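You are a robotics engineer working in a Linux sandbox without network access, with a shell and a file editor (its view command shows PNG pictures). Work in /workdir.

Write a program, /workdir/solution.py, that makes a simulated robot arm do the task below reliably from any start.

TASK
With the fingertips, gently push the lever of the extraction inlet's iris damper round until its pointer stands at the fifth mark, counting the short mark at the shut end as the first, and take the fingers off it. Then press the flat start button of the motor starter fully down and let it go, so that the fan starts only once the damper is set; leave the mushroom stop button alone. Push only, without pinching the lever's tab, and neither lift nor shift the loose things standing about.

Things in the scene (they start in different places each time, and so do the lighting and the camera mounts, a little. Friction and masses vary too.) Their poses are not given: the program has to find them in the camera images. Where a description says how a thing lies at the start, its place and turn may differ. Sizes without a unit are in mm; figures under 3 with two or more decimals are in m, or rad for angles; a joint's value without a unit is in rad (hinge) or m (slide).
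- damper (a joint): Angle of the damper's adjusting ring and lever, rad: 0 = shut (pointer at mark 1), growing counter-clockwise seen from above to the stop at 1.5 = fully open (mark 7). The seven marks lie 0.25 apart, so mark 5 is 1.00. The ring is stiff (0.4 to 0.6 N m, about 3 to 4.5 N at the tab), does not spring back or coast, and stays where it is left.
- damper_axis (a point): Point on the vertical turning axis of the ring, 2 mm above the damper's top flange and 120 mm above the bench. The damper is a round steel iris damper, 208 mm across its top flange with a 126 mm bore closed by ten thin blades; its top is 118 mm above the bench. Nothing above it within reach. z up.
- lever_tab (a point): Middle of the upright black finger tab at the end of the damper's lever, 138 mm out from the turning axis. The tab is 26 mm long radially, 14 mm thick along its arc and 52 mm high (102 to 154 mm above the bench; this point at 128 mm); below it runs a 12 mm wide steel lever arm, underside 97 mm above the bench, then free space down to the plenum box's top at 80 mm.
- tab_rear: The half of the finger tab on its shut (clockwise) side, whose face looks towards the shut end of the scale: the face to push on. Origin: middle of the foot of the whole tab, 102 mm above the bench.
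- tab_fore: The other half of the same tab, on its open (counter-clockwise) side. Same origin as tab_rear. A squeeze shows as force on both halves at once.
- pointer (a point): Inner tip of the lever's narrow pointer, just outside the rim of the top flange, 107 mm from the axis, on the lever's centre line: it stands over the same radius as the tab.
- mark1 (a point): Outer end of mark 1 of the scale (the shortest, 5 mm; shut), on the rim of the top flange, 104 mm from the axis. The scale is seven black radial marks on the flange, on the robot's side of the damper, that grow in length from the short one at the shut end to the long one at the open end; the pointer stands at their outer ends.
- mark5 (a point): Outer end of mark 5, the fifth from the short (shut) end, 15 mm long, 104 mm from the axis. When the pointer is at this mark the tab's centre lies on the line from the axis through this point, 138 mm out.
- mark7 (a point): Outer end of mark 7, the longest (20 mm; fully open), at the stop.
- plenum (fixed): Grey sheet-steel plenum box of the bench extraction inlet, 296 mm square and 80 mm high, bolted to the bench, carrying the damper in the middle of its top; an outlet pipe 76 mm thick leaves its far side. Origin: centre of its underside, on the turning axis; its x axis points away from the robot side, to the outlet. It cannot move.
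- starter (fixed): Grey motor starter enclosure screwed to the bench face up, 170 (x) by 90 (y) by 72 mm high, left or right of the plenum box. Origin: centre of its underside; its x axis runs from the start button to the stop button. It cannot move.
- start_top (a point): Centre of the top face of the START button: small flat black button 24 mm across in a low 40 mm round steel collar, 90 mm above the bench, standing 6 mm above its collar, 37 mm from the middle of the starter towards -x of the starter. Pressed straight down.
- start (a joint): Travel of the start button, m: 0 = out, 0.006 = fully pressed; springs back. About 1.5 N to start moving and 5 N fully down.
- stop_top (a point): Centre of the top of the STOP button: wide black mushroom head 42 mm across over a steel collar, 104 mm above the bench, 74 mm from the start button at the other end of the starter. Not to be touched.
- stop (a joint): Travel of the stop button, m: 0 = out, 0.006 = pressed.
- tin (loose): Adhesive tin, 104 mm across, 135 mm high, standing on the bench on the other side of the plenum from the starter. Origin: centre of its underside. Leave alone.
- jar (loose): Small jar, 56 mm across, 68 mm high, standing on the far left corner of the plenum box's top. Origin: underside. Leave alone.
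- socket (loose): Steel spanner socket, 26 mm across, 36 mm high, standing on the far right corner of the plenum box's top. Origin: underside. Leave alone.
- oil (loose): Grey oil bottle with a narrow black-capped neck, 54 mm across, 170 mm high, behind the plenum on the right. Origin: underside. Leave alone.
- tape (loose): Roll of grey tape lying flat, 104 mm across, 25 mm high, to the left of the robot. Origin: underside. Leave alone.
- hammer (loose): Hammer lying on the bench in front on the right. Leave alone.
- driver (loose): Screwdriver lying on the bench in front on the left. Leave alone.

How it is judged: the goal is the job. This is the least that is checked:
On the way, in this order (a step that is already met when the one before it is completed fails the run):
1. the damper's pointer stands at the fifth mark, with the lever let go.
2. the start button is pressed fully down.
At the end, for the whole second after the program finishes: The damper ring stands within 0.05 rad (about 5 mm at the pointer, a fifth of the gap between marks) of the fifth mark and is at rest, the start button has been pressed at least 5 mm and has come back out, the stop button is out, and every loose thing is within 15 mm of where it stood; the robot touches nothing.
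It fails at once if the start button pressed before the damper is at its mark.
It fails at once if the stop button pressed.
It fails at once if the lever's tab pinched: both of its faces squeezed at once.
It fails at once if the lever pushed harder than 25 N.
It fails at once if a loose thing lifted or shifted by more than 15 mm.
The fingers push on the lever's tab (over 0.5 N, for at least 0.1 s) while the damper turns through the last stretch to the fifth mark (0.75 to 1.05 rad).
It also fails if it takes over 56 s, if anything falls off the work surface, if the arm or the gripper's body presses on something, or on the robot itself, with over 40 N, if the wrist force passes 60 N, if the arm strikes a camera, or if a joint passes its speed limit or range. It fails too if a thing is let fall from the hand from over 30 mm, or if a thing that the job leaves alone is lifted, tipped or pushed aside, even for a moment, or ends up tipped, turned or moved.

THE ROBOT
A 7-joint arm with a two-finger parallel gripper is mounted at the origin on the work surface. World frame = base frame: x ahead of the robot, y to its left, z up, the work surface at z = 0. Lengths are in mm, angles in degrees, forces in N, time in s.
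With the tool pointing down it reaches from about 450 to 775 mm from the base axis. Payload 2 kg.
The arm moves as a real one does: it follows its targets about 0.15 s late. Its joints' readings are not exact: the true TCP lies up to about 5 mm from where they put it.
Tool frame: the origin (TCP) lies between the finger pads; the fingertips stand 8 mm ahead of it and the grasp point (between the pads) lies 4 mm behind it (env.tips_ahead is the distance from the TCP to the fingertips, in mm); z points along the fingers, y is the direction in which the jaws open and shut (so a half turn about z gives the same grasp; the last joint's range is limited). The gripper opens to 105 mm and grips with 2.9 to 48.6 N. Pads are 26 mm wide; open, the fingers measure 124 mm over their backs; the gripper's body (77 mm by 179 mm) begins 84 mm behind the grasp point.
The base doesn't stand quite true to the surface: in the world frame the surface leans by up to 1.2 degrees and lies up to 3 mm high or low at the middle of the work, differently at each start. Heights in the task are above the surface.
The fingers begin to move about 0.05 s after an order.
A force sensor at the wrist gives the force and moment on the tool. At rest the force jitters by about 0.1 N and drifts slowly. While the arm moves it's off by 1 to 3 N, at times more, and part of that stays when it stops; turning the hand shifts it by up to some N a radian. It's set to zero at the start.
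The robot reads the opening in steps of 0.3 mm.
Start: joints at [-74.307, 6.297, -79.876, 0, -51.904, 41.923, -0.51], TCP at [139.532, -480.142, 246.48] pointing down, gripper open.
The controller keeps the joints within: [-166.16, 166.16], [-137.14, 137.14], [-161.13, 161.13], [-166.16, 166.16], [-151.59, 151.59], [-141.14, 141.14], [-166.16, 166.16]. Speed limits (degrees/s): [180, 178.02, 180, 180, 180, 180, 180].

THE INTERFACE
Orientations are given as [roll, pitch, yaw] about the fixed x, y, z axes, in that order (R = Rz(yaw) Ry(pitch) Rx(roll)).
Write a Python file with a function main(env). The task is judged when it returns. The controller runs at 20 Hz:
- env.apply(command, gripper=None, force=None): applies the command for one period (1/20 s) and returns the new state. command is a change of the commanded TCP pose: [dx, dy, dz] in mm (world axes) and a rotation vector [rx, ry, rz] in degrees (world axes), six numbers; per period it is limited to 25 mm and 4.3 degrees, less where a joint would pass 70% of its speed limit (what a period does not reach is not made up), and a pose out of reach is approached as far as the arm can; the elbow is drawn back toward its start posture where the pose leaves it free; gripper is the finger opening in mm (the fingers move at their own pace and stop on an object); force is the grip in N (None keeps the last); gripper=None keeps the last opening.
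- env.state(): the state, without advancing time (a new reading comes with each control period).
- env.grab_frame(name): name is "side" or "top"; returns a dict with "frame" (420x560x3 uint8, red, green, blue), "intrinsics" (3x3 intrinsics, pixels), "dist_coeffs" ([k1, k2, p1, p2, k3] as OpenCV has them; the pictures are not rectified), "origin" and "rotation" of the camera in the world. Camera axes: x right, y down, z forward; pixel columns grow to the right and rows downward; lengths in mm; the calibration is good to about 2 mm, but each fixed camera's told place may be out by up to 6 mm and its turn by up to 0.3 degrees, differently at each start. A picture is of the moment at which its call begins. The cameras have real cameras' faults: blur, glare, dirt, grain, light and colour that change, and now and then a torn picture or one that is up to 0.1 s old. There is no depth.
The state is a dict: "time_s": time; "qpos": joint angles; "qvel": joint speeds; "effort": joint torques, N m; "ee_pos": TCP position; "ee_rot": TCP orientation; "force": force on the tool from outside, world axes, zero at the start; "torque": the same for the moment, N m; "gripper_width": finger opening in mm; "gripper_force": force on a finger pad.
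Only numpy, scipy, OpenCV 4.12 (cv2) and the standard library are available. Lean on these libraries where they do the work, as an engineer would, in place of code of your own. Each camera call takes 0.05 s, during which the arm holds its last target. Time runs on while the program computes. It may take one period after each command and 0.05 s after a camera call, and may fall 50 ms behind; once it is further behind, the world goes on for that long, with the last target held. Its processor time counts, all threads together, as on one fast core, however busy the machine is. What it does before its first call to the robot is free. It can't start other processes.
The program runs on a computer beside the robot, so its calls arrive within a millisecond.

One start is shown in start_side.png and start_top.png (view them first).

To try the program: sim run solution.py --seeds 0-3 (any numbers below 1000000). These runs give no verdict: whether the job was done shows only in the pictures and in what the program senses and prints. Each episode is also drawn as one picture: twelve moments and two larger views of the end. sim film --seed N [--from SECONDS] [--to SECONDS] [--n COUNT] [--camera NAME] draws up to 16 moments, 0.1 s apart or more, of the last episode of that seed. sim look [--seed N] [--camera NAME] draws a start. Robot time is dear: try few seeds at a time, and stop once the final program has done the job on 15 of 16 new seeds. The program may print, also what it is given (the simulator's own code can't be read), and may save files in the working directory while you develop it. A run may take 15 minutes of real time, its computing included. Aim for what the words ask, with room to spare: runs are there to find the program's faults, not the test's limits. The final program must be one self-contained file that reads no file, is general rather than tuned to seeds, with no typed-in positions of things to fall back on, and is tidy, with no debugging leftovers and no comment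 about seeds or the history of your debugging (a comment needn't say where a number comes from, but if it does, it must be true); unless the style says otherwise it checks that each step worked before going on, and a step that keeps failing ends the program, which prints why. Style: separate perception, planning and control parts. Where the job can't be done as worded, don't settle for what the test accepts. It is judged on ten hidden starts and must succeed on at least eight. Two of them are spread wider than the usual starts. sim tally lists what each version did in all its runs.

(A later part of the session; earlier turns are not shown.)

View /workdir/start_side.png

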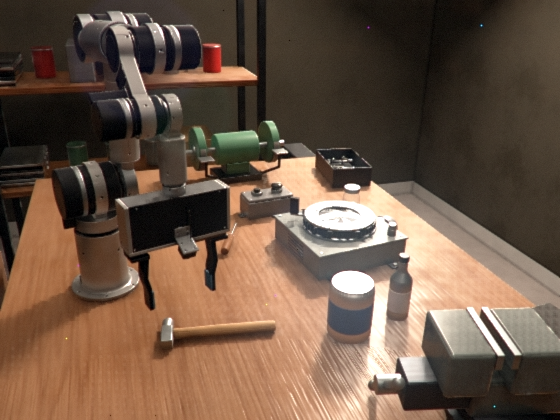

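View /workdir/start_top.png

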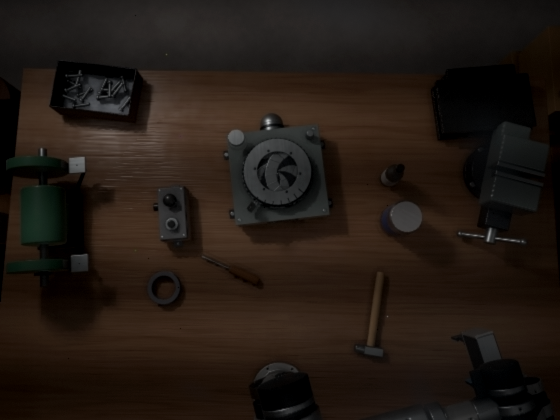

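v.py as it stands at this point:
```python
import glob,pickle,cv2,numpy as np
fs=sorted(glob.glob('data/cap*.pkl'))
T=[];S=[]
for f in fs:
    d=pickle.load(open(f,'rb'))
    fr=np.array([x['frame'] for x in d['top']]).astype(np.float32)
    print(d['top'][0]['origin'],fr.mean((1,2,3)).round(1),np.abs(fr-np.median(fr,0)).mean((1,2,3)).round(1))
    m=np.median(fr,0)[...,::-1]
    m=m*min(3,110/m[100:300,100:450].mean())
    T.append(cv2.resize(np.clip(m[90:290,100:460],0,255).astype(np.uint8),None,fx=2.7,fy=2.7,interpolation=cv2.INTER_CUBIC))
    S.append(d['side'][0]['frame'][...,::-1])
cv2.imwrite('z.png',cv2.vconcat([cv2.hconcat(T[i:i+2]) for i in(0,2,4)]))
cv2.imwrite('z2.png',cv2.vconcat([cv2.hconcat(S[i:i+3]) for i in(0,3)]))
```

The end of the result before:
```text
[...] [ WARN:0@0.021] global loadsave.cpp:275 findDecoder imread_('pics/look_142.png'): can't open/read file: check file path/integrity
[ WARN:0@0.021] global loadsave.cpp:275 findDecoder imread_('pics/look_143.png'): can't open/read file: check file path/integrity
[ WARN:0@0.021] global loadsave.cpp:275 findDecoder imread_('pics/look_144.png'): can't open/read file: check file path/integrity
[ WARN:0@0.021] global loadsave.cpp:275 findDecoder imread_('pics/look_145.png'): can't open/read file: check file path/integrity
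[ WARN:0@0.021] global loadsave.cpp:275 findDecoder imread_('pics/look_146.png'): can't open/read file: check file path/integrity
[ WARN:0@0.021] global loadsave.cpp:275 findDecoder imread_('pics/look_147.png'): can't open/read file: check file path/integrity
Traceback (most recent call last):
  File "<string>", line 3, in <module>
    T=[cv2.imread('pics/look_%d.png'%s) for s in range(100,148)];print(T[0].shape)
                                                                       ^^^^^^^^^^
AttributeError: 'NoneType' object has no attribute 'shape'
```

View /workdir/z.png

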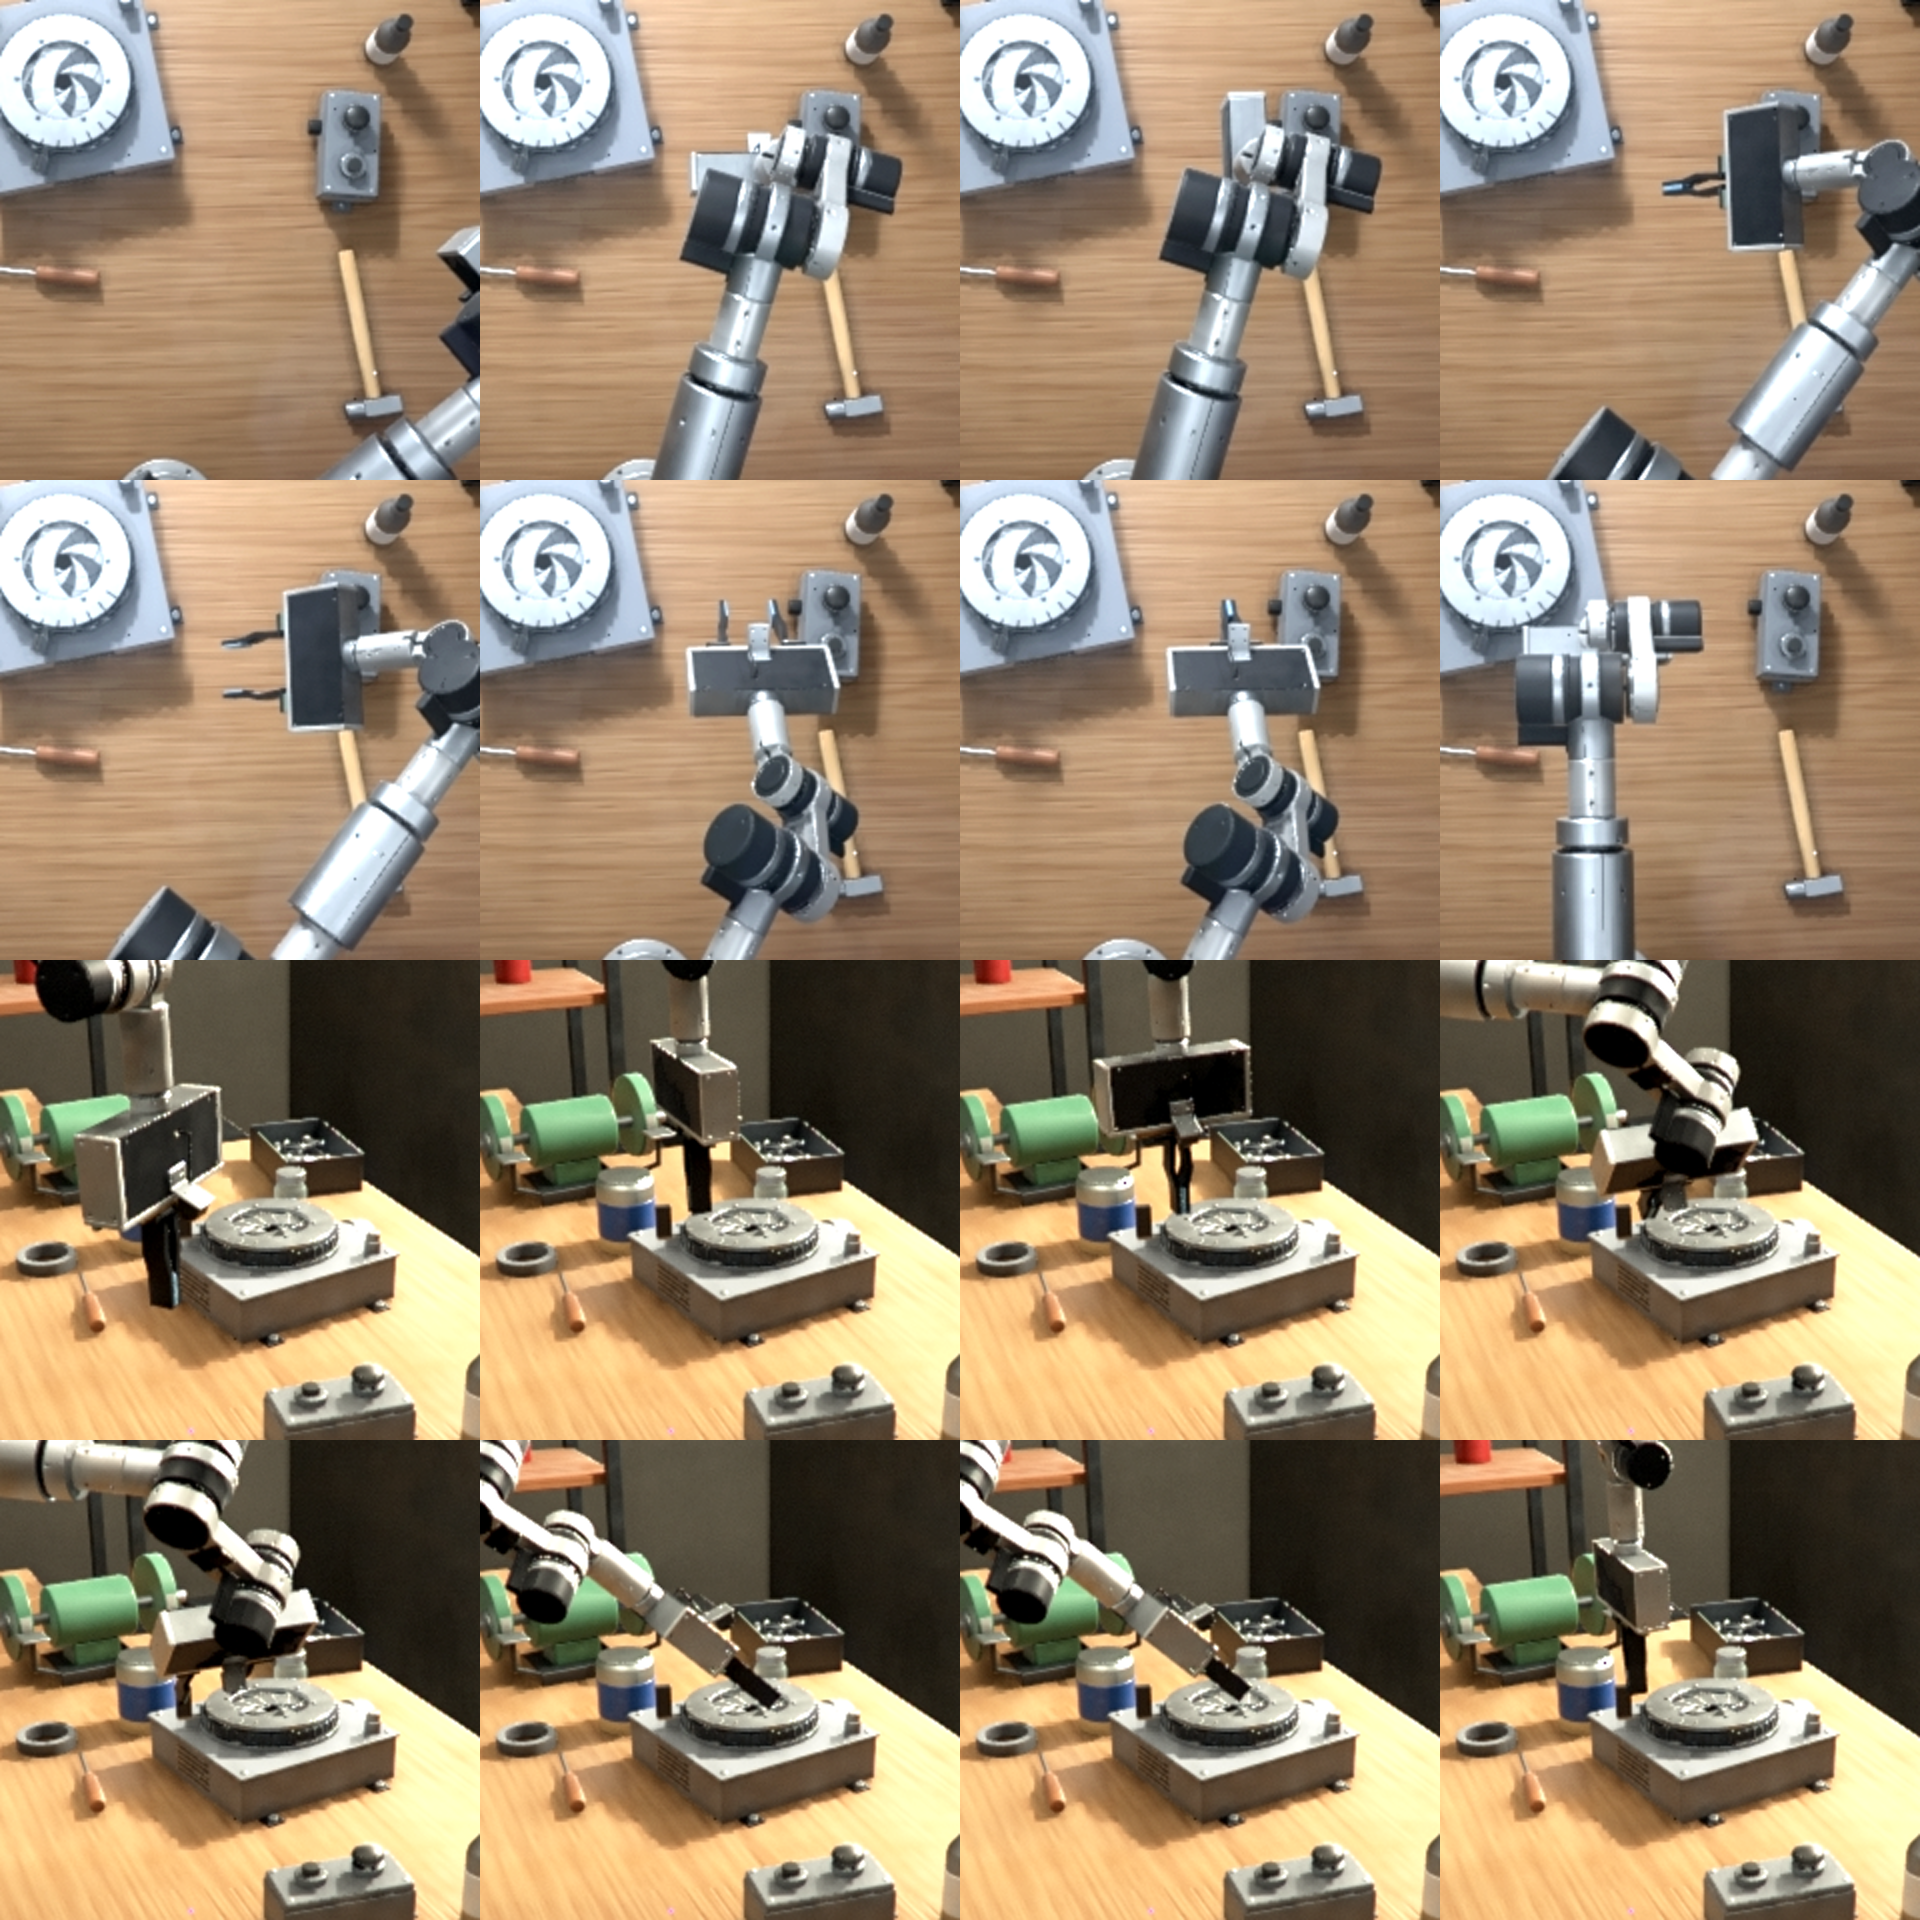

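```bash
cd /workdir; ls pics | tr '\n' ' '; python3 -c "
import cv2,numpy as np,glob
fs=sorted(glob.glob('pics/look_*.png'),key=lambda f:int(f[10:-4]))[2:]
T=[cv2.imread(f) for f in fs];print(len(T),T[0].shape)
T=[t[100:290,120:440] for t in T]
cv2.imwrite('z.png',cv2.vconcat([cv2.hconcat(T[i:i+6]) for i in range(0,48,6)]))"
```

View /workdir/z.png

```text
film_7_1.png look_1.png look_10.png look_11.png look_12.png look_13.png look_14.png look_15.png look_16.png look_17.png look_18.png look_19.png look_2.png look_20.png look_21.png look_22.png look_23.png look_24.png look_25.png look_26.png look_27.png look_28.png look_29.png look_3.png look_30.png look_31.png look_32.png look_33.png look_34.png look_35.png look_36.png look_37.png look_38.png look_39.png look_4.png look_40.png look_41.png look_42.png look_43.png look_44.png look_45.png look_46.png look_47.png look_48.png look_49.png look_5.png look_50.png look_6.png look_7.png look_8.png look_9.png 48 (420, 560, 3)
```

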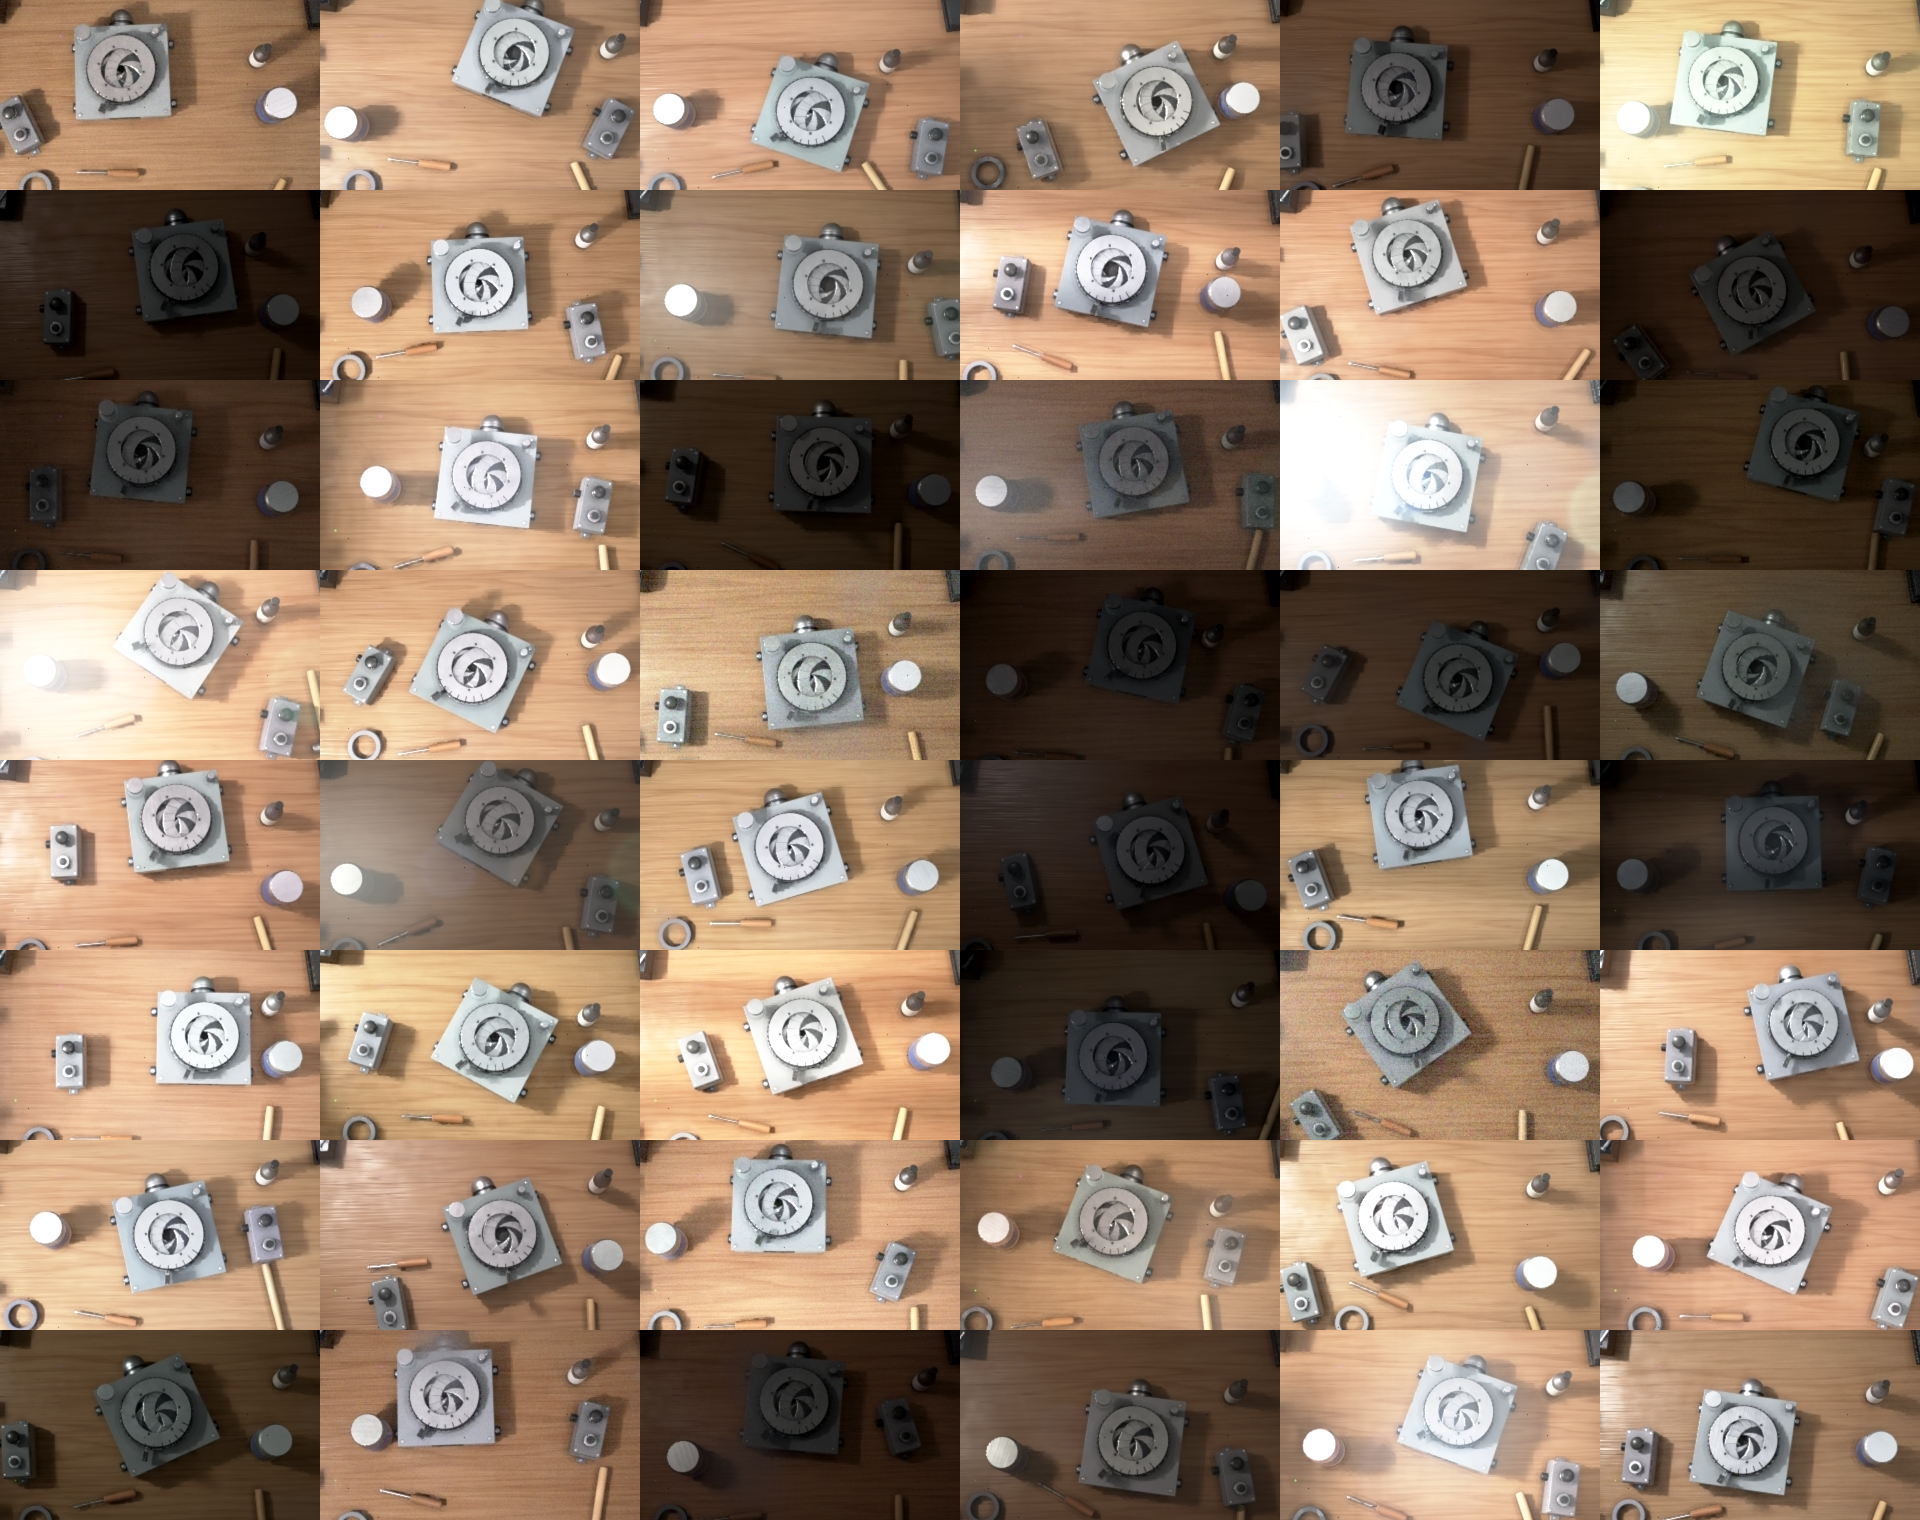

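```bash
cd /workdir; cat > perc.py <<'E'
"""Set an iris damper to its fifth mark, then press the fan's start button.

The file has three parts: perception (top camera), planning (hand poses) and control
(guarded motion), followed by the steps of the job. Lengths are in mm, angles in rad
and forces in N unless a name says otherwise.
"""
from dataclasses import dataclass

import cv2
import numpy as np
from scipy.ndimage import gaussian_filter, gaussian_filter1d, median_filter
from scipy.optimize import least_squares, minimize
from scipy.spatial.transform import Rotation

# Sizes of the things and of the hand.
FLANGE_R, BORE_R, FLANGE_Z = 104.0, 63.0, 118.0
MARK_STEP, MARK_LENGTHS = 0.25, np.linspace(5.0, 20.0, 7)
TARGET = 4 * MARK_STEP
TAB_R, TAB_HALF_LENGTH, TAB_HALF_THICK, TAB_FOOT_Z, TAB_TOP_Z = 138.0, 13.0, 7.0, 102.0, 154.0
STARTER_HALF, STARTER_Z = (85.0, 45.0), 72.0
START_R, COLLAR_R, START_Z, START_TRAVEL = 12.0, 20.0, 90.0, 6.0
STOP_R, STOP_Z, BUTTON_SPACING = 21.0, 104.0, 74.0
FINGER_HALF_WIDTH, FINGER_THICK = 13.0, 9.5


class StepFailed(Exception):
    """A step of the job did not work; the message says why."""


def heading(angle):
    """Horizontal unit vector(s) at the given angle(s)."""
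    return np.stack([np.cos(angle), np.sin(angle)], axis=-1)


# ------------------------------------------------------------------ perception

class View:
    """Several frames of a fixed camera merged into one picture, read at world points."""

    def __init__(self, shots):
        frames = np.array([shot["frame"] for shot in shots], np.float32)
        levels = frames[:, ::8, ::8].mean(axis=(1, 2), keepdims=True)
        frames *= levels.mean(axis=0) / np.maximum(levels, 1.0)
        # Dropping each pixel's extremes removes a torn or stale frame.
        image = (frames.sum(0) - frames.max(0) - frames.min(0)) / (len(shots) - 2)
        shot = shots[0]
        intrinsics = np.asarray(shot["intrinsics"], float)
        self.colour = cv2.undistort(image, intrinsics, np.asarray(shot["dist_coeffs"], float))
        self.grey = cv2.cvtColor(self.colour, cv2.COLOR_RGB2GRAY)
        self.origin = np.asarray(shot["origin"], float)
        axes = Rotation.from_euler("xyz", shot["rotation"], degrees=True).as_matrix()
        self.to_pixels = intrinsics @ axes.T

    def read(self, image, xy, z):
        """Values of `image` at the 2-D array of world points `xy`, at height z."""
        rays = (xy - self.origin[:2]) @ self.to_pixels[:, :2].T
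        rays += (z - self.origin[2]) * self.to_pixels[:, 2]
        pixels = (rays[..., :2] / rays[..., 2:]).astype(np.float32)
        return cv2.remap(image, pixels, None, cv2.INTER_CUBIC, borderMode=cv2.BORDER_REPLICATE)

    def onto_plane(self, points, z):
        """Where the lines of sight through the 3-D points cross height z."""
        rays = points - self.origin
        return self.origin[:2] + rays[..., :2] * (z - self.origin[2]) / rays[..., 2:]


def grid(centre, half_x, half_y, step):
    """World xy points around a centre; columns run along x and rows along y."""
    nx, ny = int(half_x / step), int(half_y / step)
    return np.dstack(np.meshgrid(np.arange(-nx, nx + 1), np.arange(-ny, ny + 1))) * step + centre


def reach_grid(step):
    """World xy points over the bench ahead of the robot, as far as the job could lie."""
    return grid(np.array([570.0, 0.0]), 400.0, 690.0, step)


def soft(inside):
    """Coverage of a shape, from the distance inside its outline, with the camera's blur."""
    return (0.5 + 0.5 * np.tanh(inside / 2.0)).astype(np.float32)


def disc(points, centre, radius):
    return soft(radius - np.linalg.norm(points - centre, axis=-1))


def correlation(a, b):
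    a, b = a - a.mean(), b - b.mean()
    return float((a * b).sum() / (np.linalg.norm(a) * np.linalg.norm(b) + 1e-9))


def peak(values):
    """Index of the largest value, refined by a parabola through its neighbours."""
    i = int(np.clip(np.argmax(values), 1, len(values) - 2))
    left, middle, right = values[i - 1:i + 2]
    return i + float(np.clip(0.5 * (left - right) / (left - 2 * middle + right - 1e-12), -1, 1))


@dataclass
class Damper:
    axis: np.ndarray  # xy of the turning axis
    shut: float       # world direction of mark 1 from the axis


def find_flange(view):
    """Centre of the damper's flange: circle voting, then a robust fit to its rim."""
    step = 3.0
    points = reach_grid(step)
    image = cv2.GaussianBlur(view.read(view.grey, points, FLANGE_Z), (0, 0), 0.8)
    slopes = [cv2.Sobel(image, cv2.CV_32F, *order) for order in ((1, 0), (0, 1))]
    size = cv2.magnitude(*slopes)
    size += 2 * np.median(size) + 1e-3
    offsets = grid(np.zeros(2), 115, 115, step)
    radius = np.linalg.norm(offsets, axis=-1) + 1e-6
    rim = np.exp(-0.5 * ((radius - FLANGE_R) / 2.0) ** 2)
    bore = np.exp(-0.5 * ((radius - BORE_R) / 2.0) ** 2)
    weight = (bore - rim) / (bore + rim).sum() / radius
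    votes = sum(cv2.filter2D(slopes[i] / size, -1, (weight * offsets[..., i]).astype(np.float32))
                for i in (0, 1))
    _, score, _, (col, row) = cv2.minMaxLoc(votes)
    centre = points[row, col]

    rays = heading(np.linspace(0, 2 * np.pi, 180, endpoint=False))
    radii = np.arange(FLANGE_R - 8, FLANGE_R + 8, 0.5)
    profiles = view.read(view.grey, centre + rays[:, None] * radii[:, None], FLANGE_Z)
    falls = -gaussian_filter(profiles, (1, 2), order=(0, 1), mode=("wrap", "nearest"))
    edge = centre + rays * np.array([radii[0] + 0.5 * peak(f) for f in falls])[:, None]
    fit = least_squares(lambda p: np.linalg.norm(edge - p[:2], axis=1) - p[2],
                        [*centre, FLANGE_R], loss="cauchy", f_scale=0.7)
    DBG.update(vote=score, rad=fit.x[2], inl=np.mean(np.abs(fit.fun) < 1.5))
    return fit.x[:2]


def find_scale(view, axis):
    """World direction of mark 1, by matching all seven marks at once round the flange."""
    step = 0.005
    angles = np.arange(0.0, 2 * np.pi, step)
    radii = np.arange(FLANGE_R - 24, FLANGE_R - 2, 1.0)
    polar = view.read(view.grey, axis + radii[:, None, None] * heading(angles), FLANGE_Z)
    ink = median_filter(polar[:, ::4], (1, 11), mode="wrap").repeat(4, axis=1)[:, :len(angles)] - polar
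    lead = MARK_STEP * 1.5
    span = np.arange(-lead, 6 * MARK_STEP + lead, step)
    model = sum(np.outer(soft(radii - FLANGE_R + length),
                         np.exp(-0.5 * ((span - i * MARK_STEP) * FLANGE_R / 1.8) ** 2))
                for i, length in enumerate(MARK_LENGTHS))
    scores = cv2.matchTemplate(ink, model.astype(np.float32), cv2.TM_CCOEFF_NORMED)[0]
    best = peak(scores)
    rival = scores[np.abs(np.arange(len(scores)) - best) * step > MARK_STEP / 2].max()
    DBG.update(mark=scores.max(), mriv=rival)
    return best * step + lead


def find_lever(view, damper):
    """Damper angle, from the dark outline of the tab against the plenum."""
    step = 0.004
    angles = np.arange(-0.15, 6 * MARK_STEP + 0.15, step)
    out = heading(damper.shut + angles)
    across = heading(damper.shut + angles + np.pi / 2)
    along = np.arange(-8.0, 20.0, 1.0)
    side = np.arange(-14.0, 14.5, 1.0)
    v, u = (a.ravel() for a in np.meshgrid(side, along))
    points = damper.axis + out[:, None] * (TAB_R + u[:, None]) + across[:, None] * v[:, None]
    patches = view.read(view.grey, points, TAB_TOP_Z)
    # The tab's foot is seen displaced from its top, which widens the outline on one side.
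    tops = damper.axis + out * TAB_R
    lean = view.onto_plane(np.c_[tops, np.full(len(tops), TAB_FOOT_Z)], TAB_TOP_Z) - tops
    lean_u, lean_v = (lean * out).sum(1, keepdims=True), (lean * across).sum(1, keepdims=True)
    model = np.max([soft(TAB_HALF_LENGTH - np.abs(u - k * lean_u))
                    * soft(TAB_HALF_THICK - np.abs(v - k * lean_v)) for k in (0, 0.5, 1)], axis=0)
    scores = np.array([correlation(-p, m) for p, m in zip(patches, model)])
    best = angles[0] + step * peak(scores)
    rival = scores[np.abs(angles - best) > 0.1].max()
    DBG.update(tab=scores.max(), triv=rival)
    return best


@dataclass
class Starter:
    start: np.ndarray  # xy of the start button
    yaw: float         # world direction from the start button to the stop button


def starter_model(offsets, yaw):
    """Brightness of the starter's lid and buttons, and the lid's area, around the start button."""
    x, y = offsets @ heading(yaw), offsets @ heading(yaw + np.pi / 2)
    x = x - BUTTON_SPACING / 2
    lid = soft(STARTER_HALF[0] - np.abs(x)) * soft(STARTER_HALF[1] - np.abs(y))
    shade = (0.4 * disc(offsets, 0, COLLAR_R) - 1.4 * disc(offsets, 0, START_R)
             - disc(offsets, BUTTON_SPACING * heading(yaw), STOP_R))
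    return shade, lid


def find_starter(view, damper):
    step = 3.0
    points = reach_grid(step)
    grey = view.read(view.grey, points, START_Z)
    colour = cv2.GaussianBlur(view.read(view.colour, points, STARTER_Z), (0, 0), 1.0)
    warmth = (colour[..., 0] - colour[..., 2]) / (colour[..., 0] + colour[..., 2] + 4)
    offsets = grid(np.zeros(2), 27, 27, step)
    button = 0.4 * disc(offsets, 0, COLLAR_R) - 1.4 * disc(offsets, 0, START_R)
    match = np.pad(cv2.matchTemplate(grey, button, cv2.TM_CCOEFF_NORMED), len(button) // 2)
    match[np.linalg.norm(points - damper.axis, axis=-1) < 160] = 0
    rows, cols = np.nonzero((match == cv2.dilate(match, np.ones((7, 7)))) & (match > 0.2))
    order = np.argsort(-match[rows, cols])[:25]

    local = grid(np.array([BUTTON_SPACING / 2, 0]), STARTER_HALF[0] + 24, STARTER_HALF[1] + 24, 4.0)
    shade, lid = starter_model(local, 0.0)
    inner = (np.abs(local[..., 0] - BUTTON_SPACING / 2) < STARTER_HALF[0] - 14) & (np.abs(local[..., 1]) < 34)
    yaws = np.arange(0, 2 * np.pi, np.radians(6))
    flat = local.reshape(-1, 2)
    turned = heading(yaws)[:, None] * flat[:, :1] + heading(yaws + np.pi / 2)[:, None] * flat[:, 1:]
    warm = cv2.GaussianBlur(view.colour, (0, 0), 1.0)
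    warm = (warm[..., 0] - warm[..., 2]) / (warm[..., 0] + warm[..., 2] + 4)

    def unit(a):
        a = a - a.mean(-1, keepdims=True)
        return a / (np.linalg.norm(a, axis=-1, keepdims=True) + 1e-9)

    found = []
    for spot in points[rows[order], cols[order]]:
        a = unit(view.read(view.grey, spot + turned[:, inner.ravel()], START_Z + 4)) @ unit(shade[inner])
        b = unit(view.read(warm, spot + turned, START_Z)) @ unit(-lid.ravel())
        s = a + b
        i = np.argmax(s)
        found.append((s[i], spot, yaws[i], a[i], b[i]))
    found.sort(key=lambda f: -f[0])
    score, spot, yaw, a, b = found[0]
    DBG.update(st=score, a=a, b=b, sriv=found[1][0])
    fine = grid(spot, 30, 30, 0.5)
    offsets = grid(np.zeros(2), 18, 18, 0.5)
    match = cv2.matchTemplate(view.read(view.grey, fine, START_Z), -disc(offsets, 0, START_R),
                              cv2.TM_CCOEFF_NORMED, mask=(np.linalg.norm(offsets, axis=-1) < 17).astype(np.float32))
    _, sc, _, (col, row) = cv2.minMaxLoc(match)
    pad = len(offsets) // 2
    DBG.update(btn=sc)
    return Starter(fine[row + pad, col + pad], yaw)
DBG={}
E
cat > tp.py <<'E'
import glob,pickle,cv2,numpy as np,time,sys,importlib
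P=importlib.import_module(sys.argv[1])
def sets():
    for f in sorted(glob.glob('data/cap*.pkl')): yield pickle.load(open(f,'rb'))['top'][:6]
    for f in sorted(glob.glob('pics/look_*.png'),key=lambda f:int(f[10:-4]))[2:]:
        yield [dict(frame=cv2.imread(f)[...,::-1],intrinsics=[[467.71,0,279.5],[0,467.71,209.5],[0,0,1]],dist_coeffs=np.zeros(5),origin=[335,0,1520],rotation=[-171.8,0,-90])]*3
A=[];B=[]
def crop(v,c,h,z,st):
    g=P.grid(c,h,h,st); im=v.read(v.colour,g,z)[...,::-1]; lo,hi=np.percentile(im,[.5,99.5])
    return np.ascontiguousarray(np.clip((im-lo)/(hi-lo)*255,0,255).astype(np.uint8)),lambda p:tuple(np.round((p-g[0,0])/st).astype(int))
for i,sh in enumerate(sets()):
    t=time.process_time()
    try:
        v=P.View(sh);ax=P.find_flange(v);d=P.Damper(ax,P.find_scale(v,ax));a=P.find_lever(v,d);s=P.find_starter(v,d)
    except P.StepFailed as e: print(i,'FAIL',e); continue
    print(i,'%.2f'%(time.process_time()-t),ax.round(),'%.2f %.2f'%(d.shut+.75-np.pi,a),s.start.round(),round(np.degrees(s.yaw)),' '.join('%s=%.2f'%kv for kv in getattr(P,'DBG',{}).items()))
    im,f=crop(v,ax+[-90,0],125,118,1.25)
    for k in range(7): cv2.circle(im,f(ax+76*P.heading(d.shut+k*.25)),1,(0,0,255),-1)
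    o=P.heading(d.shut+a);n=P.heading(d.shut+a+np.pi/2)
    for u,w in((1,1),(1,-1),(-1,1),(-1,-1)): cv2.circle(im,f(v.onto_plane(np.r_[ax+o*(138+13*u)+n*7*w,154],118)),1,(0,255,0),-1)
    im=np.ascontiguousarray(im.transpose(1,0,2)[::-1,::-1][:150]);cv2.putText(im,str(i),(2,14),0,.5,(0,255,255));A.append(im)
    im,f=crop(v,s.start+[30,0],100,90,1.5);cv2.circle(im,f(s.start),1,(0,0,255),-1);cv2.circle(im,f(s.start+74*P.heading(s.yaw)),1,(0,255,0),-1);B.append(im)
for X,n,c in((A,'z.png',9),(B,'z2.png',11)):
    while len(X)%c:X.append(X[0]*0)
    cv2.imwrite(n,cv2.vconcat([cv2.hconcat(X[i:i+c]) for i in range(0,len(X),c)]))
E
python3 tp.py perc
```

View /workdir/z.png

View /workdir/z2.png

```text
0 0.87 [646. -67.] -0.22 0.35 [ 522. -389.] 342 vote=0.72 rad=104.00 inl=1.00 mark=0.89 mriv=0.68 tab=0.88 triv=0.55 st=1.44 a=0.74 b=0.69 sriv=1.08 btn=0.91
1 0.79 [589. -44.] -0.26 0.45 [ 422. -353.] 330 vote=0.74 rad=103.99 inl=1.00 mark=0.92 mriv=0.71 tab=0.91 triv=0.61 st=1.46 a=0.75 b=0.72 sriv=1.17 btn=0.88
2 0.88 [667. 154.] 0.18 0.32 [ 528. -294.] 354 vote=0.79 rad=103.30 inl=1.00 mark=0.95 mriv=0.76 tab=0.80 triv=0.59 st=1.41 a=0.63 b=0.78 sriv=1.11 btn=0.88
3 0.76 [563. -66.] 0.02 0.54 [ 520. -407.] 24 vote=0.75 rad=104.02 inl=0.99 mark=0.95 mriv=0.76 tab=0.93 triv=0.67 st=1.40 a=0.65 b=0.75 sriv=0.91 btn=0.88
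4 0.81 [671. -33.] -0.53 0.40 [ 438. -340.] 330 vote=0.69 rad=103.20 inl=0.99 mark=0.82 mriv=0.79 tab=0.84 triv=0.64 st=1.51 a=0.73 b=0.78 sriv=1.20 btn=0.88
5 0.75 [590.   2.] 0.08 0.19 [354. 290.] 354 vote=0.67 rad=103.30 inl=0.97 mark=0.94 mriv=0.75 tab=0.96 triv=0.71 st=1.44 a=0.54 b=0.90 sriv=0.93 btn=0.86
6 0.74 [666. 119.] -0.21 0.56 [467. 428.] 18 vote=0.71 rad=103.93 inl=1.00 mark=0.84 mriv=0.79 tab=0.95 triv=0.46 st=1.48 a=0.65 b=0.83 sriv=1.33 btn=0.84
7 0.71 [ 718. -106.] -0.38 0.54 [ 455. -392.] 330 vote=0.72 rad=106.07 inl=1.00 mark=0.92 mriv=0.77 tab=0.88 triv=0.46 st=1.50 a=0.70 b=0.80 sriv=1.16 btn=0.89
8 0.73 [534. -33.] -0.33 0.15 [ 394. -404.] 348 vote=0.70 rad=102.47 inl=1.00 mark=0.93 mriv=0.79 tab=0.93 triv=0.45 st=1.56 a=0.77 b=0.79 sriv=1.19 btn=0.89
9 0.72 [ 565. -112.] 0.45 1.41 [386. 239.] 18 vote=0.76 rad=104.91 inl=1.00 mark=0.95 mriv=0.80 tab=0.70 triv=0.66 st=1.62 a=0.68 b=0.94 sriv=0.94 btn=0.97
10 0.76 [609. 133.] -0.07 0.52 [409. 472.] 0 vote=0.75 rad=105.15 inl=1.00 mark=0.94 mriv=0.78 tab=0.97 triv=0.69 st=1.61 a=0.73 b=0.88 sriv=0.93 btn=0.94
11 0.81 [630. 112.] -0.13 0.39 [ 449. -325.] 354 vote=0.73 rad=105.04 inl=1.00 mark=0.92 mriv=0.76 tab=0.99 triv=0.64 st=1.54 a=0.72 b=0.82 sriv=1.15 btn=0.88
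12 0.73 [639. -74.] 0.14 0.14 [454. 319.] 0 vote=0.71 rad=102.99 inl=1.00 mark=0.92 mriv=0.76 tab=0.80 triv=0.54 st=1.53 a=0.68 b=0.85 sriv=0.99 btn=0.94
13 0.85 [593.   2.] 0.04 0.26 [ 412. -342.] 12 vote=0.72 rad=103.07 inl=1.00 mark=0.93 mriv=0.78 tab=0.83 triv=0.44 st=1.50 a=0.70 b=0.80 sriv=1.17 btn=0.83
14 0.76 [588. -86.] -0.10 0.56 [ 424. -478.] 12 vote=0.77 rad=105.16 inl=1.00 mark=0.95 mriv=0.79 tab=0.79 triv=0.43 st=1.45 a=0.69 b=0.76 sriv=1.15 btn=0.89
15 0.72 [635.  26.] -0.21 0.58 [560. 348.] 348 vote=0.75 rad=104.76 inl=1.00 mark=0.95 mriv=0.77 tab=0.88 triv=0.60 st=1.55 a=0.66 b=0.89 sriv=0.94 btn=0.93
16 0.77 [683. 101.] 0.31 0.32 [402. 414.] 18 vote=0.71 rad=104.17 inl=1.00 mark=0.94 mriv=0.78 tab=0.88 triv=0.49 st=1.52 a=0.69 b=0.83 sriv=0.87 btn=0.89
17 0.83 [568.  24.] 0.50 0.22 [348. 348.] 36 vote=0.78 rad=103.34 inl=1.00 mark=0.94 mriv=0.76 tab=0.93 triv=0.53 st=1.56 a=0.64 b=0.92 sriv=0.84 btn=0.80
18 0.75 [662.  57.] -0.09 0.46 [494. 362.] 354 vote=0.75 rad=104.58 inl=1.00 mark=0.92 mriv=0.77 tab=0.84 triv=0.46 st=1.62 a=0.76 b=0.86 sriv=0.97 btn=0.94
19 0.80 [585. -20.] -0.10 0.09 [ 462. -352.] 348 vote=0.71 rad=103.07 inl=1.00 mark=0.89 mriv=0.69 tab=0.91 triv=0.60 st=1.42 a=0.66 b=0.76 sriv=1.06 btn=0.86
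20 0.78 [625. -74.] -0.03 0.47 [550. 373.] 348 vote=0.75 rad=106.05 inl=1.00 mark=0.94 mriv=0.81 tab=0.96 triv=0.54 st=1.47 a=0.62 b=0.85 sriv=0.86 btn=0.90
21 0.81 [627. -43.] 0.18 0.21 [ 472. -437.] 354 vote=0.68 rad=105.63 inl=1.00 mark=0.86 mriv=0.70 tab=0.92 triv=0.53 st=1.45 a=0.69 b=0.76 sriv=1.13 btn=0.74
22 0.81 [586.  39.] -0.18 0.29 [ 314. -313.] 336 vote=0.69 rad=106.42 inl=0.99 mark=0.89 mriv=0.82 tab=0.93 triv=0.61 st=1.51 a=0.69 b=0.81 sriv=1.10 btn=0.81
23 0.79 [ 688. -139.] -0.26 0.57 [ 456. -419.] 348 vote=0.75 rad=104.42 inl=1.00 mark=0.92 mriv=0.78 tab=0.89 triv=0.44 st=1.48 a=0.74 b=0.74 sriv=1.07 btn=0.91
24 0.80 [688. -58.] -0.60 0.14 [ 361. -368.] 342 vote=0.74 rad=104.49 inl=1.00 mark=0.88 mriv=0.80 tab=0.98 triv=0.66 st=1.51 a=0.71 b=0.80 sriv=1.17 btn=0.91
25 0.81 [576.  23.] -0.45 0.32 [531. 370.] 330 vote=0.76 rad=105.54 inl=1.00 mark=0.92 mriv=0.80 tab=0.96 triv=0.56 st=1.49 a=0.66 b=0.83 sriv=1.08 btn=0.93
26 0.90 [549. -36.] 0.11 0.15 [396. 395.] 354 vote=0.72 rad=103.33 inl=1.00 mark=0.89 mriv=0.69 tab=0.86 triv=0.40 st=1.59 a=0.71 b=0.88 sriv=0.99 btn=0.95
27 1.01 [646. -68.] -0.47 0.44 [ 408. -381.] 342 vote=0.75 rad=103.66 inl=1.00 mark=0.70 mriv=0.69 tab=0.81 triv=0.40 st=1.44 a=0.75 b=0.69 sriv=1.19 btn=0.87
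28 1.03 [544. -56.] -0.40 0.37 [534. 378.] 330 vote=0.70 rad=102.71 inl=1.00 mark=0.91 mriv=0.79 tab=0.84 triv=0.55 st=1.49 a=0.63 b=0.86 sriv=0.90 btn=0.86
29 1.07 [579.  10.] -0.33 0.52 [ 422. -248.] 342 vote=0.63 rad=102.77 inl=1.00 mark=0.87 mriv=0.83 tab=0.64 triv=0.56 st=1.43 a=0.62 b=0.82 sriv=0.93 btn=0.84
30 1.03 [700. -50.] 0.13 0.10 [567. 300.] 0 vote=0.76 rad=105.06 inl=1.00 mark=0.95 mriv=0.77 tab=0.91 triv=0.59 st=1.62 a=0.73 b=0.90 sriv=0.89 btn=0.95
31 0.96 [693. -62.] -0.53 0.16 [ 399. -374.] 348 vote=0.76 rad=104.52 inl=1.00 mark=0.93 mriv=0.78 tab=0.98 triv=0.74 st=1.58 a=0.77 b=0.81 sriv=1.11 btn=0.93
32 0.93 [610.  32.] 0.28 0.16 [492. 304.] 12 vote=0.73 rad=103.49 inl=1.00 mark=0.95 mriv=0.76 tab=0.84 triv=0.58 st=1.68 a=0.79 b=0.89 sriv=0.96 btn=0.96
33 0.79 [600. -93.] 0.28 0.30 [472. 308.] 12 vote=0.79 rad=103.47 inl=1.00 mark=0.95 mriv=0.77 tab=0.75 triv=0.60 st=1.40 a=0.57 b=0.84 sriv=0.85 btn=0.89
34 0.97 [713.  64.] 0.15 0.33 [481. 395.] 12 vote=0.73 rad=104.21 inl=1.00 mark=0.95 mriv=0.78 tab=0.92 triv=0.60 st=1.51 a=0.67 b=0.84 sriv=1.03 btn=0.88
35 0.87 [629. -41.] 0.03 0.58 [ 494. -365.] 342 vote=0.70 rad=103.71 inl=1.00 mark=0.89 mriv=0.71 tab=0.90 triv=0.83 st=1.31 a=0.59 b=0.71 sriv=1.05 btn=0.87
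36 0.89 [ 614. -137.] -0.01 0.32 [506. 280.] 0 vote=0.71 rad=102.74 inl=1.00 mark=0.86 mriv=0.65 tab=0.84 triv=0.55 st=1.58 a=0.69 b=0.89 sriv=0.93 btn=0.94
37 1.08 [608. -46.] -0.50 0.37 [573. 360.] 336 vote=0.71 rad=103.96 inl=1.00 mark=0.94 mriv=0.74 tab=0.95 triv=0.71 st=1.55 a=0.69 b=0.86 sriv=1.02 btn=0.89
38 0.92 [622.  -8.] 0.34 0.24 [512. 304.] 18 vote=0.71 rad=104.09 inl=1.00 mark=0.93 mriv=0.76 tab=0.76 triv=0.54 st=1.60 a=0.73 b=0.87 sriv=0.98 btn=0.92
39 0.70 [549.  20.] -0.02 0.44 [ 377. -342.] 6 vote=0.71 rad=102.56 inl=1.00 mark=0.92 mriv=0.77 tab=0.90 triv=0.53 st=1.41 a=0.64 b=0.77 sriv=1.15 btn=0.92
40 0.67 [661. 107.] 0.63 0.38 [330. 364.] 30 vote=0.63 rad=104.17 inl=0.99 mark=0.81 mriv=0.67 tab=0.86 triv=0.66 st=1.47 a=0.58 b=0.89 sriv=0.81 btn=0.80
41 0.67 [ 654. -135.] 0.22 0.12 [522. 252.] 354 vote=0.71 rad=103.24 inl=1.00 mark=0.95 mriv=0.81 tab=0.95 triv=0.69 st=1.52 a=0.61 b=0.91 sriv=1.14 btn=0.85
42 0.71 [586. -27.] 0.23 0.49 [ 560. -340.] 6 vote=0.78 rad=105.37 inl=1.00 mark=0.96 mriv=0.80 tab=0.84 triv=0.72 st=1.50 a=0.76 b=0.74 sriv=1.01 btn=0.89
43 0.68 [588. -68.] 0.35 1.57 [332. 273.] 12 vote=0.72 rad=103.07 inl=1.00 mark=0.96 mriv=0.79 tab=0.44 triv=0.43 st=1.54 a=0.63 b=0.91 sriv=0.89 btn=0.92
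44 0.72 [687.  65.] -0.27 0.58 [ 445. -282.] 336 vote=0.70 rad=103.44 inl=1.00 mark=0.81 mriv=0.78 tab=0.87 triv=0.51 st=1.59 a=0.77 b=0.82 sriv=1.13 btn=0.90
45 0.69 [627.  19.] -0.61 0.34 [ 492. -324.] 342 vote=0.75 rad=103.21 inl=1.00 mark=0.72 mriv=0.63 tab=0.93 triv=0.43 st=1.51 a=0.74 b=0.77 sriv=1.15 btn=0.88
46 0.66 [643. 142.] 0.30 0.06 [376. 422.] 12 vote=0.72 rad=106.06 inl=1.00 mark=0.92 mriv=0.81 tab=0.95 triv=0.68 st=1.55 a=0.67 b=0.88 sriv=0.90 btn=0.97
47 0.66 [599. -31.] -0.41 0.36 [ 360. -412.] 342 vote=0.77 rad=105.28 inl=1.00 mark=0.87 mriv=0.72 tab=0.96 triv=0.70 st=1.49 a=0.69 b=0.80 sriv=1.20 btn=0.92
48 0.67 [623.  11.] 0.43 0.09 [472. 446.] 0 vote=0.76 rad=106.10 inl=0.99 mark=0.90 mriv=0.79 tab=0.92 triv=0.78 st=1.45 a=0.60 b=0.85 sriv=0.94 btn=0.86
49 0.67 [678. 109.] 0.04 0.22 [ 542. -342.] 348 vote=0.72 rad=106.19 inl=1.00 mark=0.89 mriv=0.80 tab=0.95 triv=0.50 st=1.52 a=0.70 b=0.81 sriv=1.12 btn=0.88
50 0.69 [659.  18.] -0.09 0.17 [ 554. -330.] 18 vote=0.75 rad=104.55 inl=1.00 mark=0.94 mriv=0.76 tab=0.97 triv=0.62 st=1.50 a=0.75 b=0.76 sriv=1.14 btn=0.92
51 0.70 [537. -41.] -0.13 0.16 [ 392. -370.] 6 vote=0.79 rad=104.79 inl=1.00 mark=0.96 mriv=0.78 tab=0.95 triv=0.55 st=1.53 a=0.75 b=0.77 sriv=1.14 btn=0.94
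52 0.71 [626. -58.] -0.34 0.10 [ 358. -378.] 348 vote=0.73 rad=104.16 inl=1.00 mark=0.86 mriv=0.69 tab=0.89 triv=0.63 st=1.49 a=0.76 b=0.74 sriv=1.19 btn=0.91
53 0.72 [538.  50.] -0.14 0.40 [456. 382.] 354 vote=0.74 rad=103.34 inl=1.00 mark=0.95 mriv=0.76 tab=0.86 triv=0.65 st=1.57 a=0.70 b=0.87 sriv=0.85 btn=0.94
```

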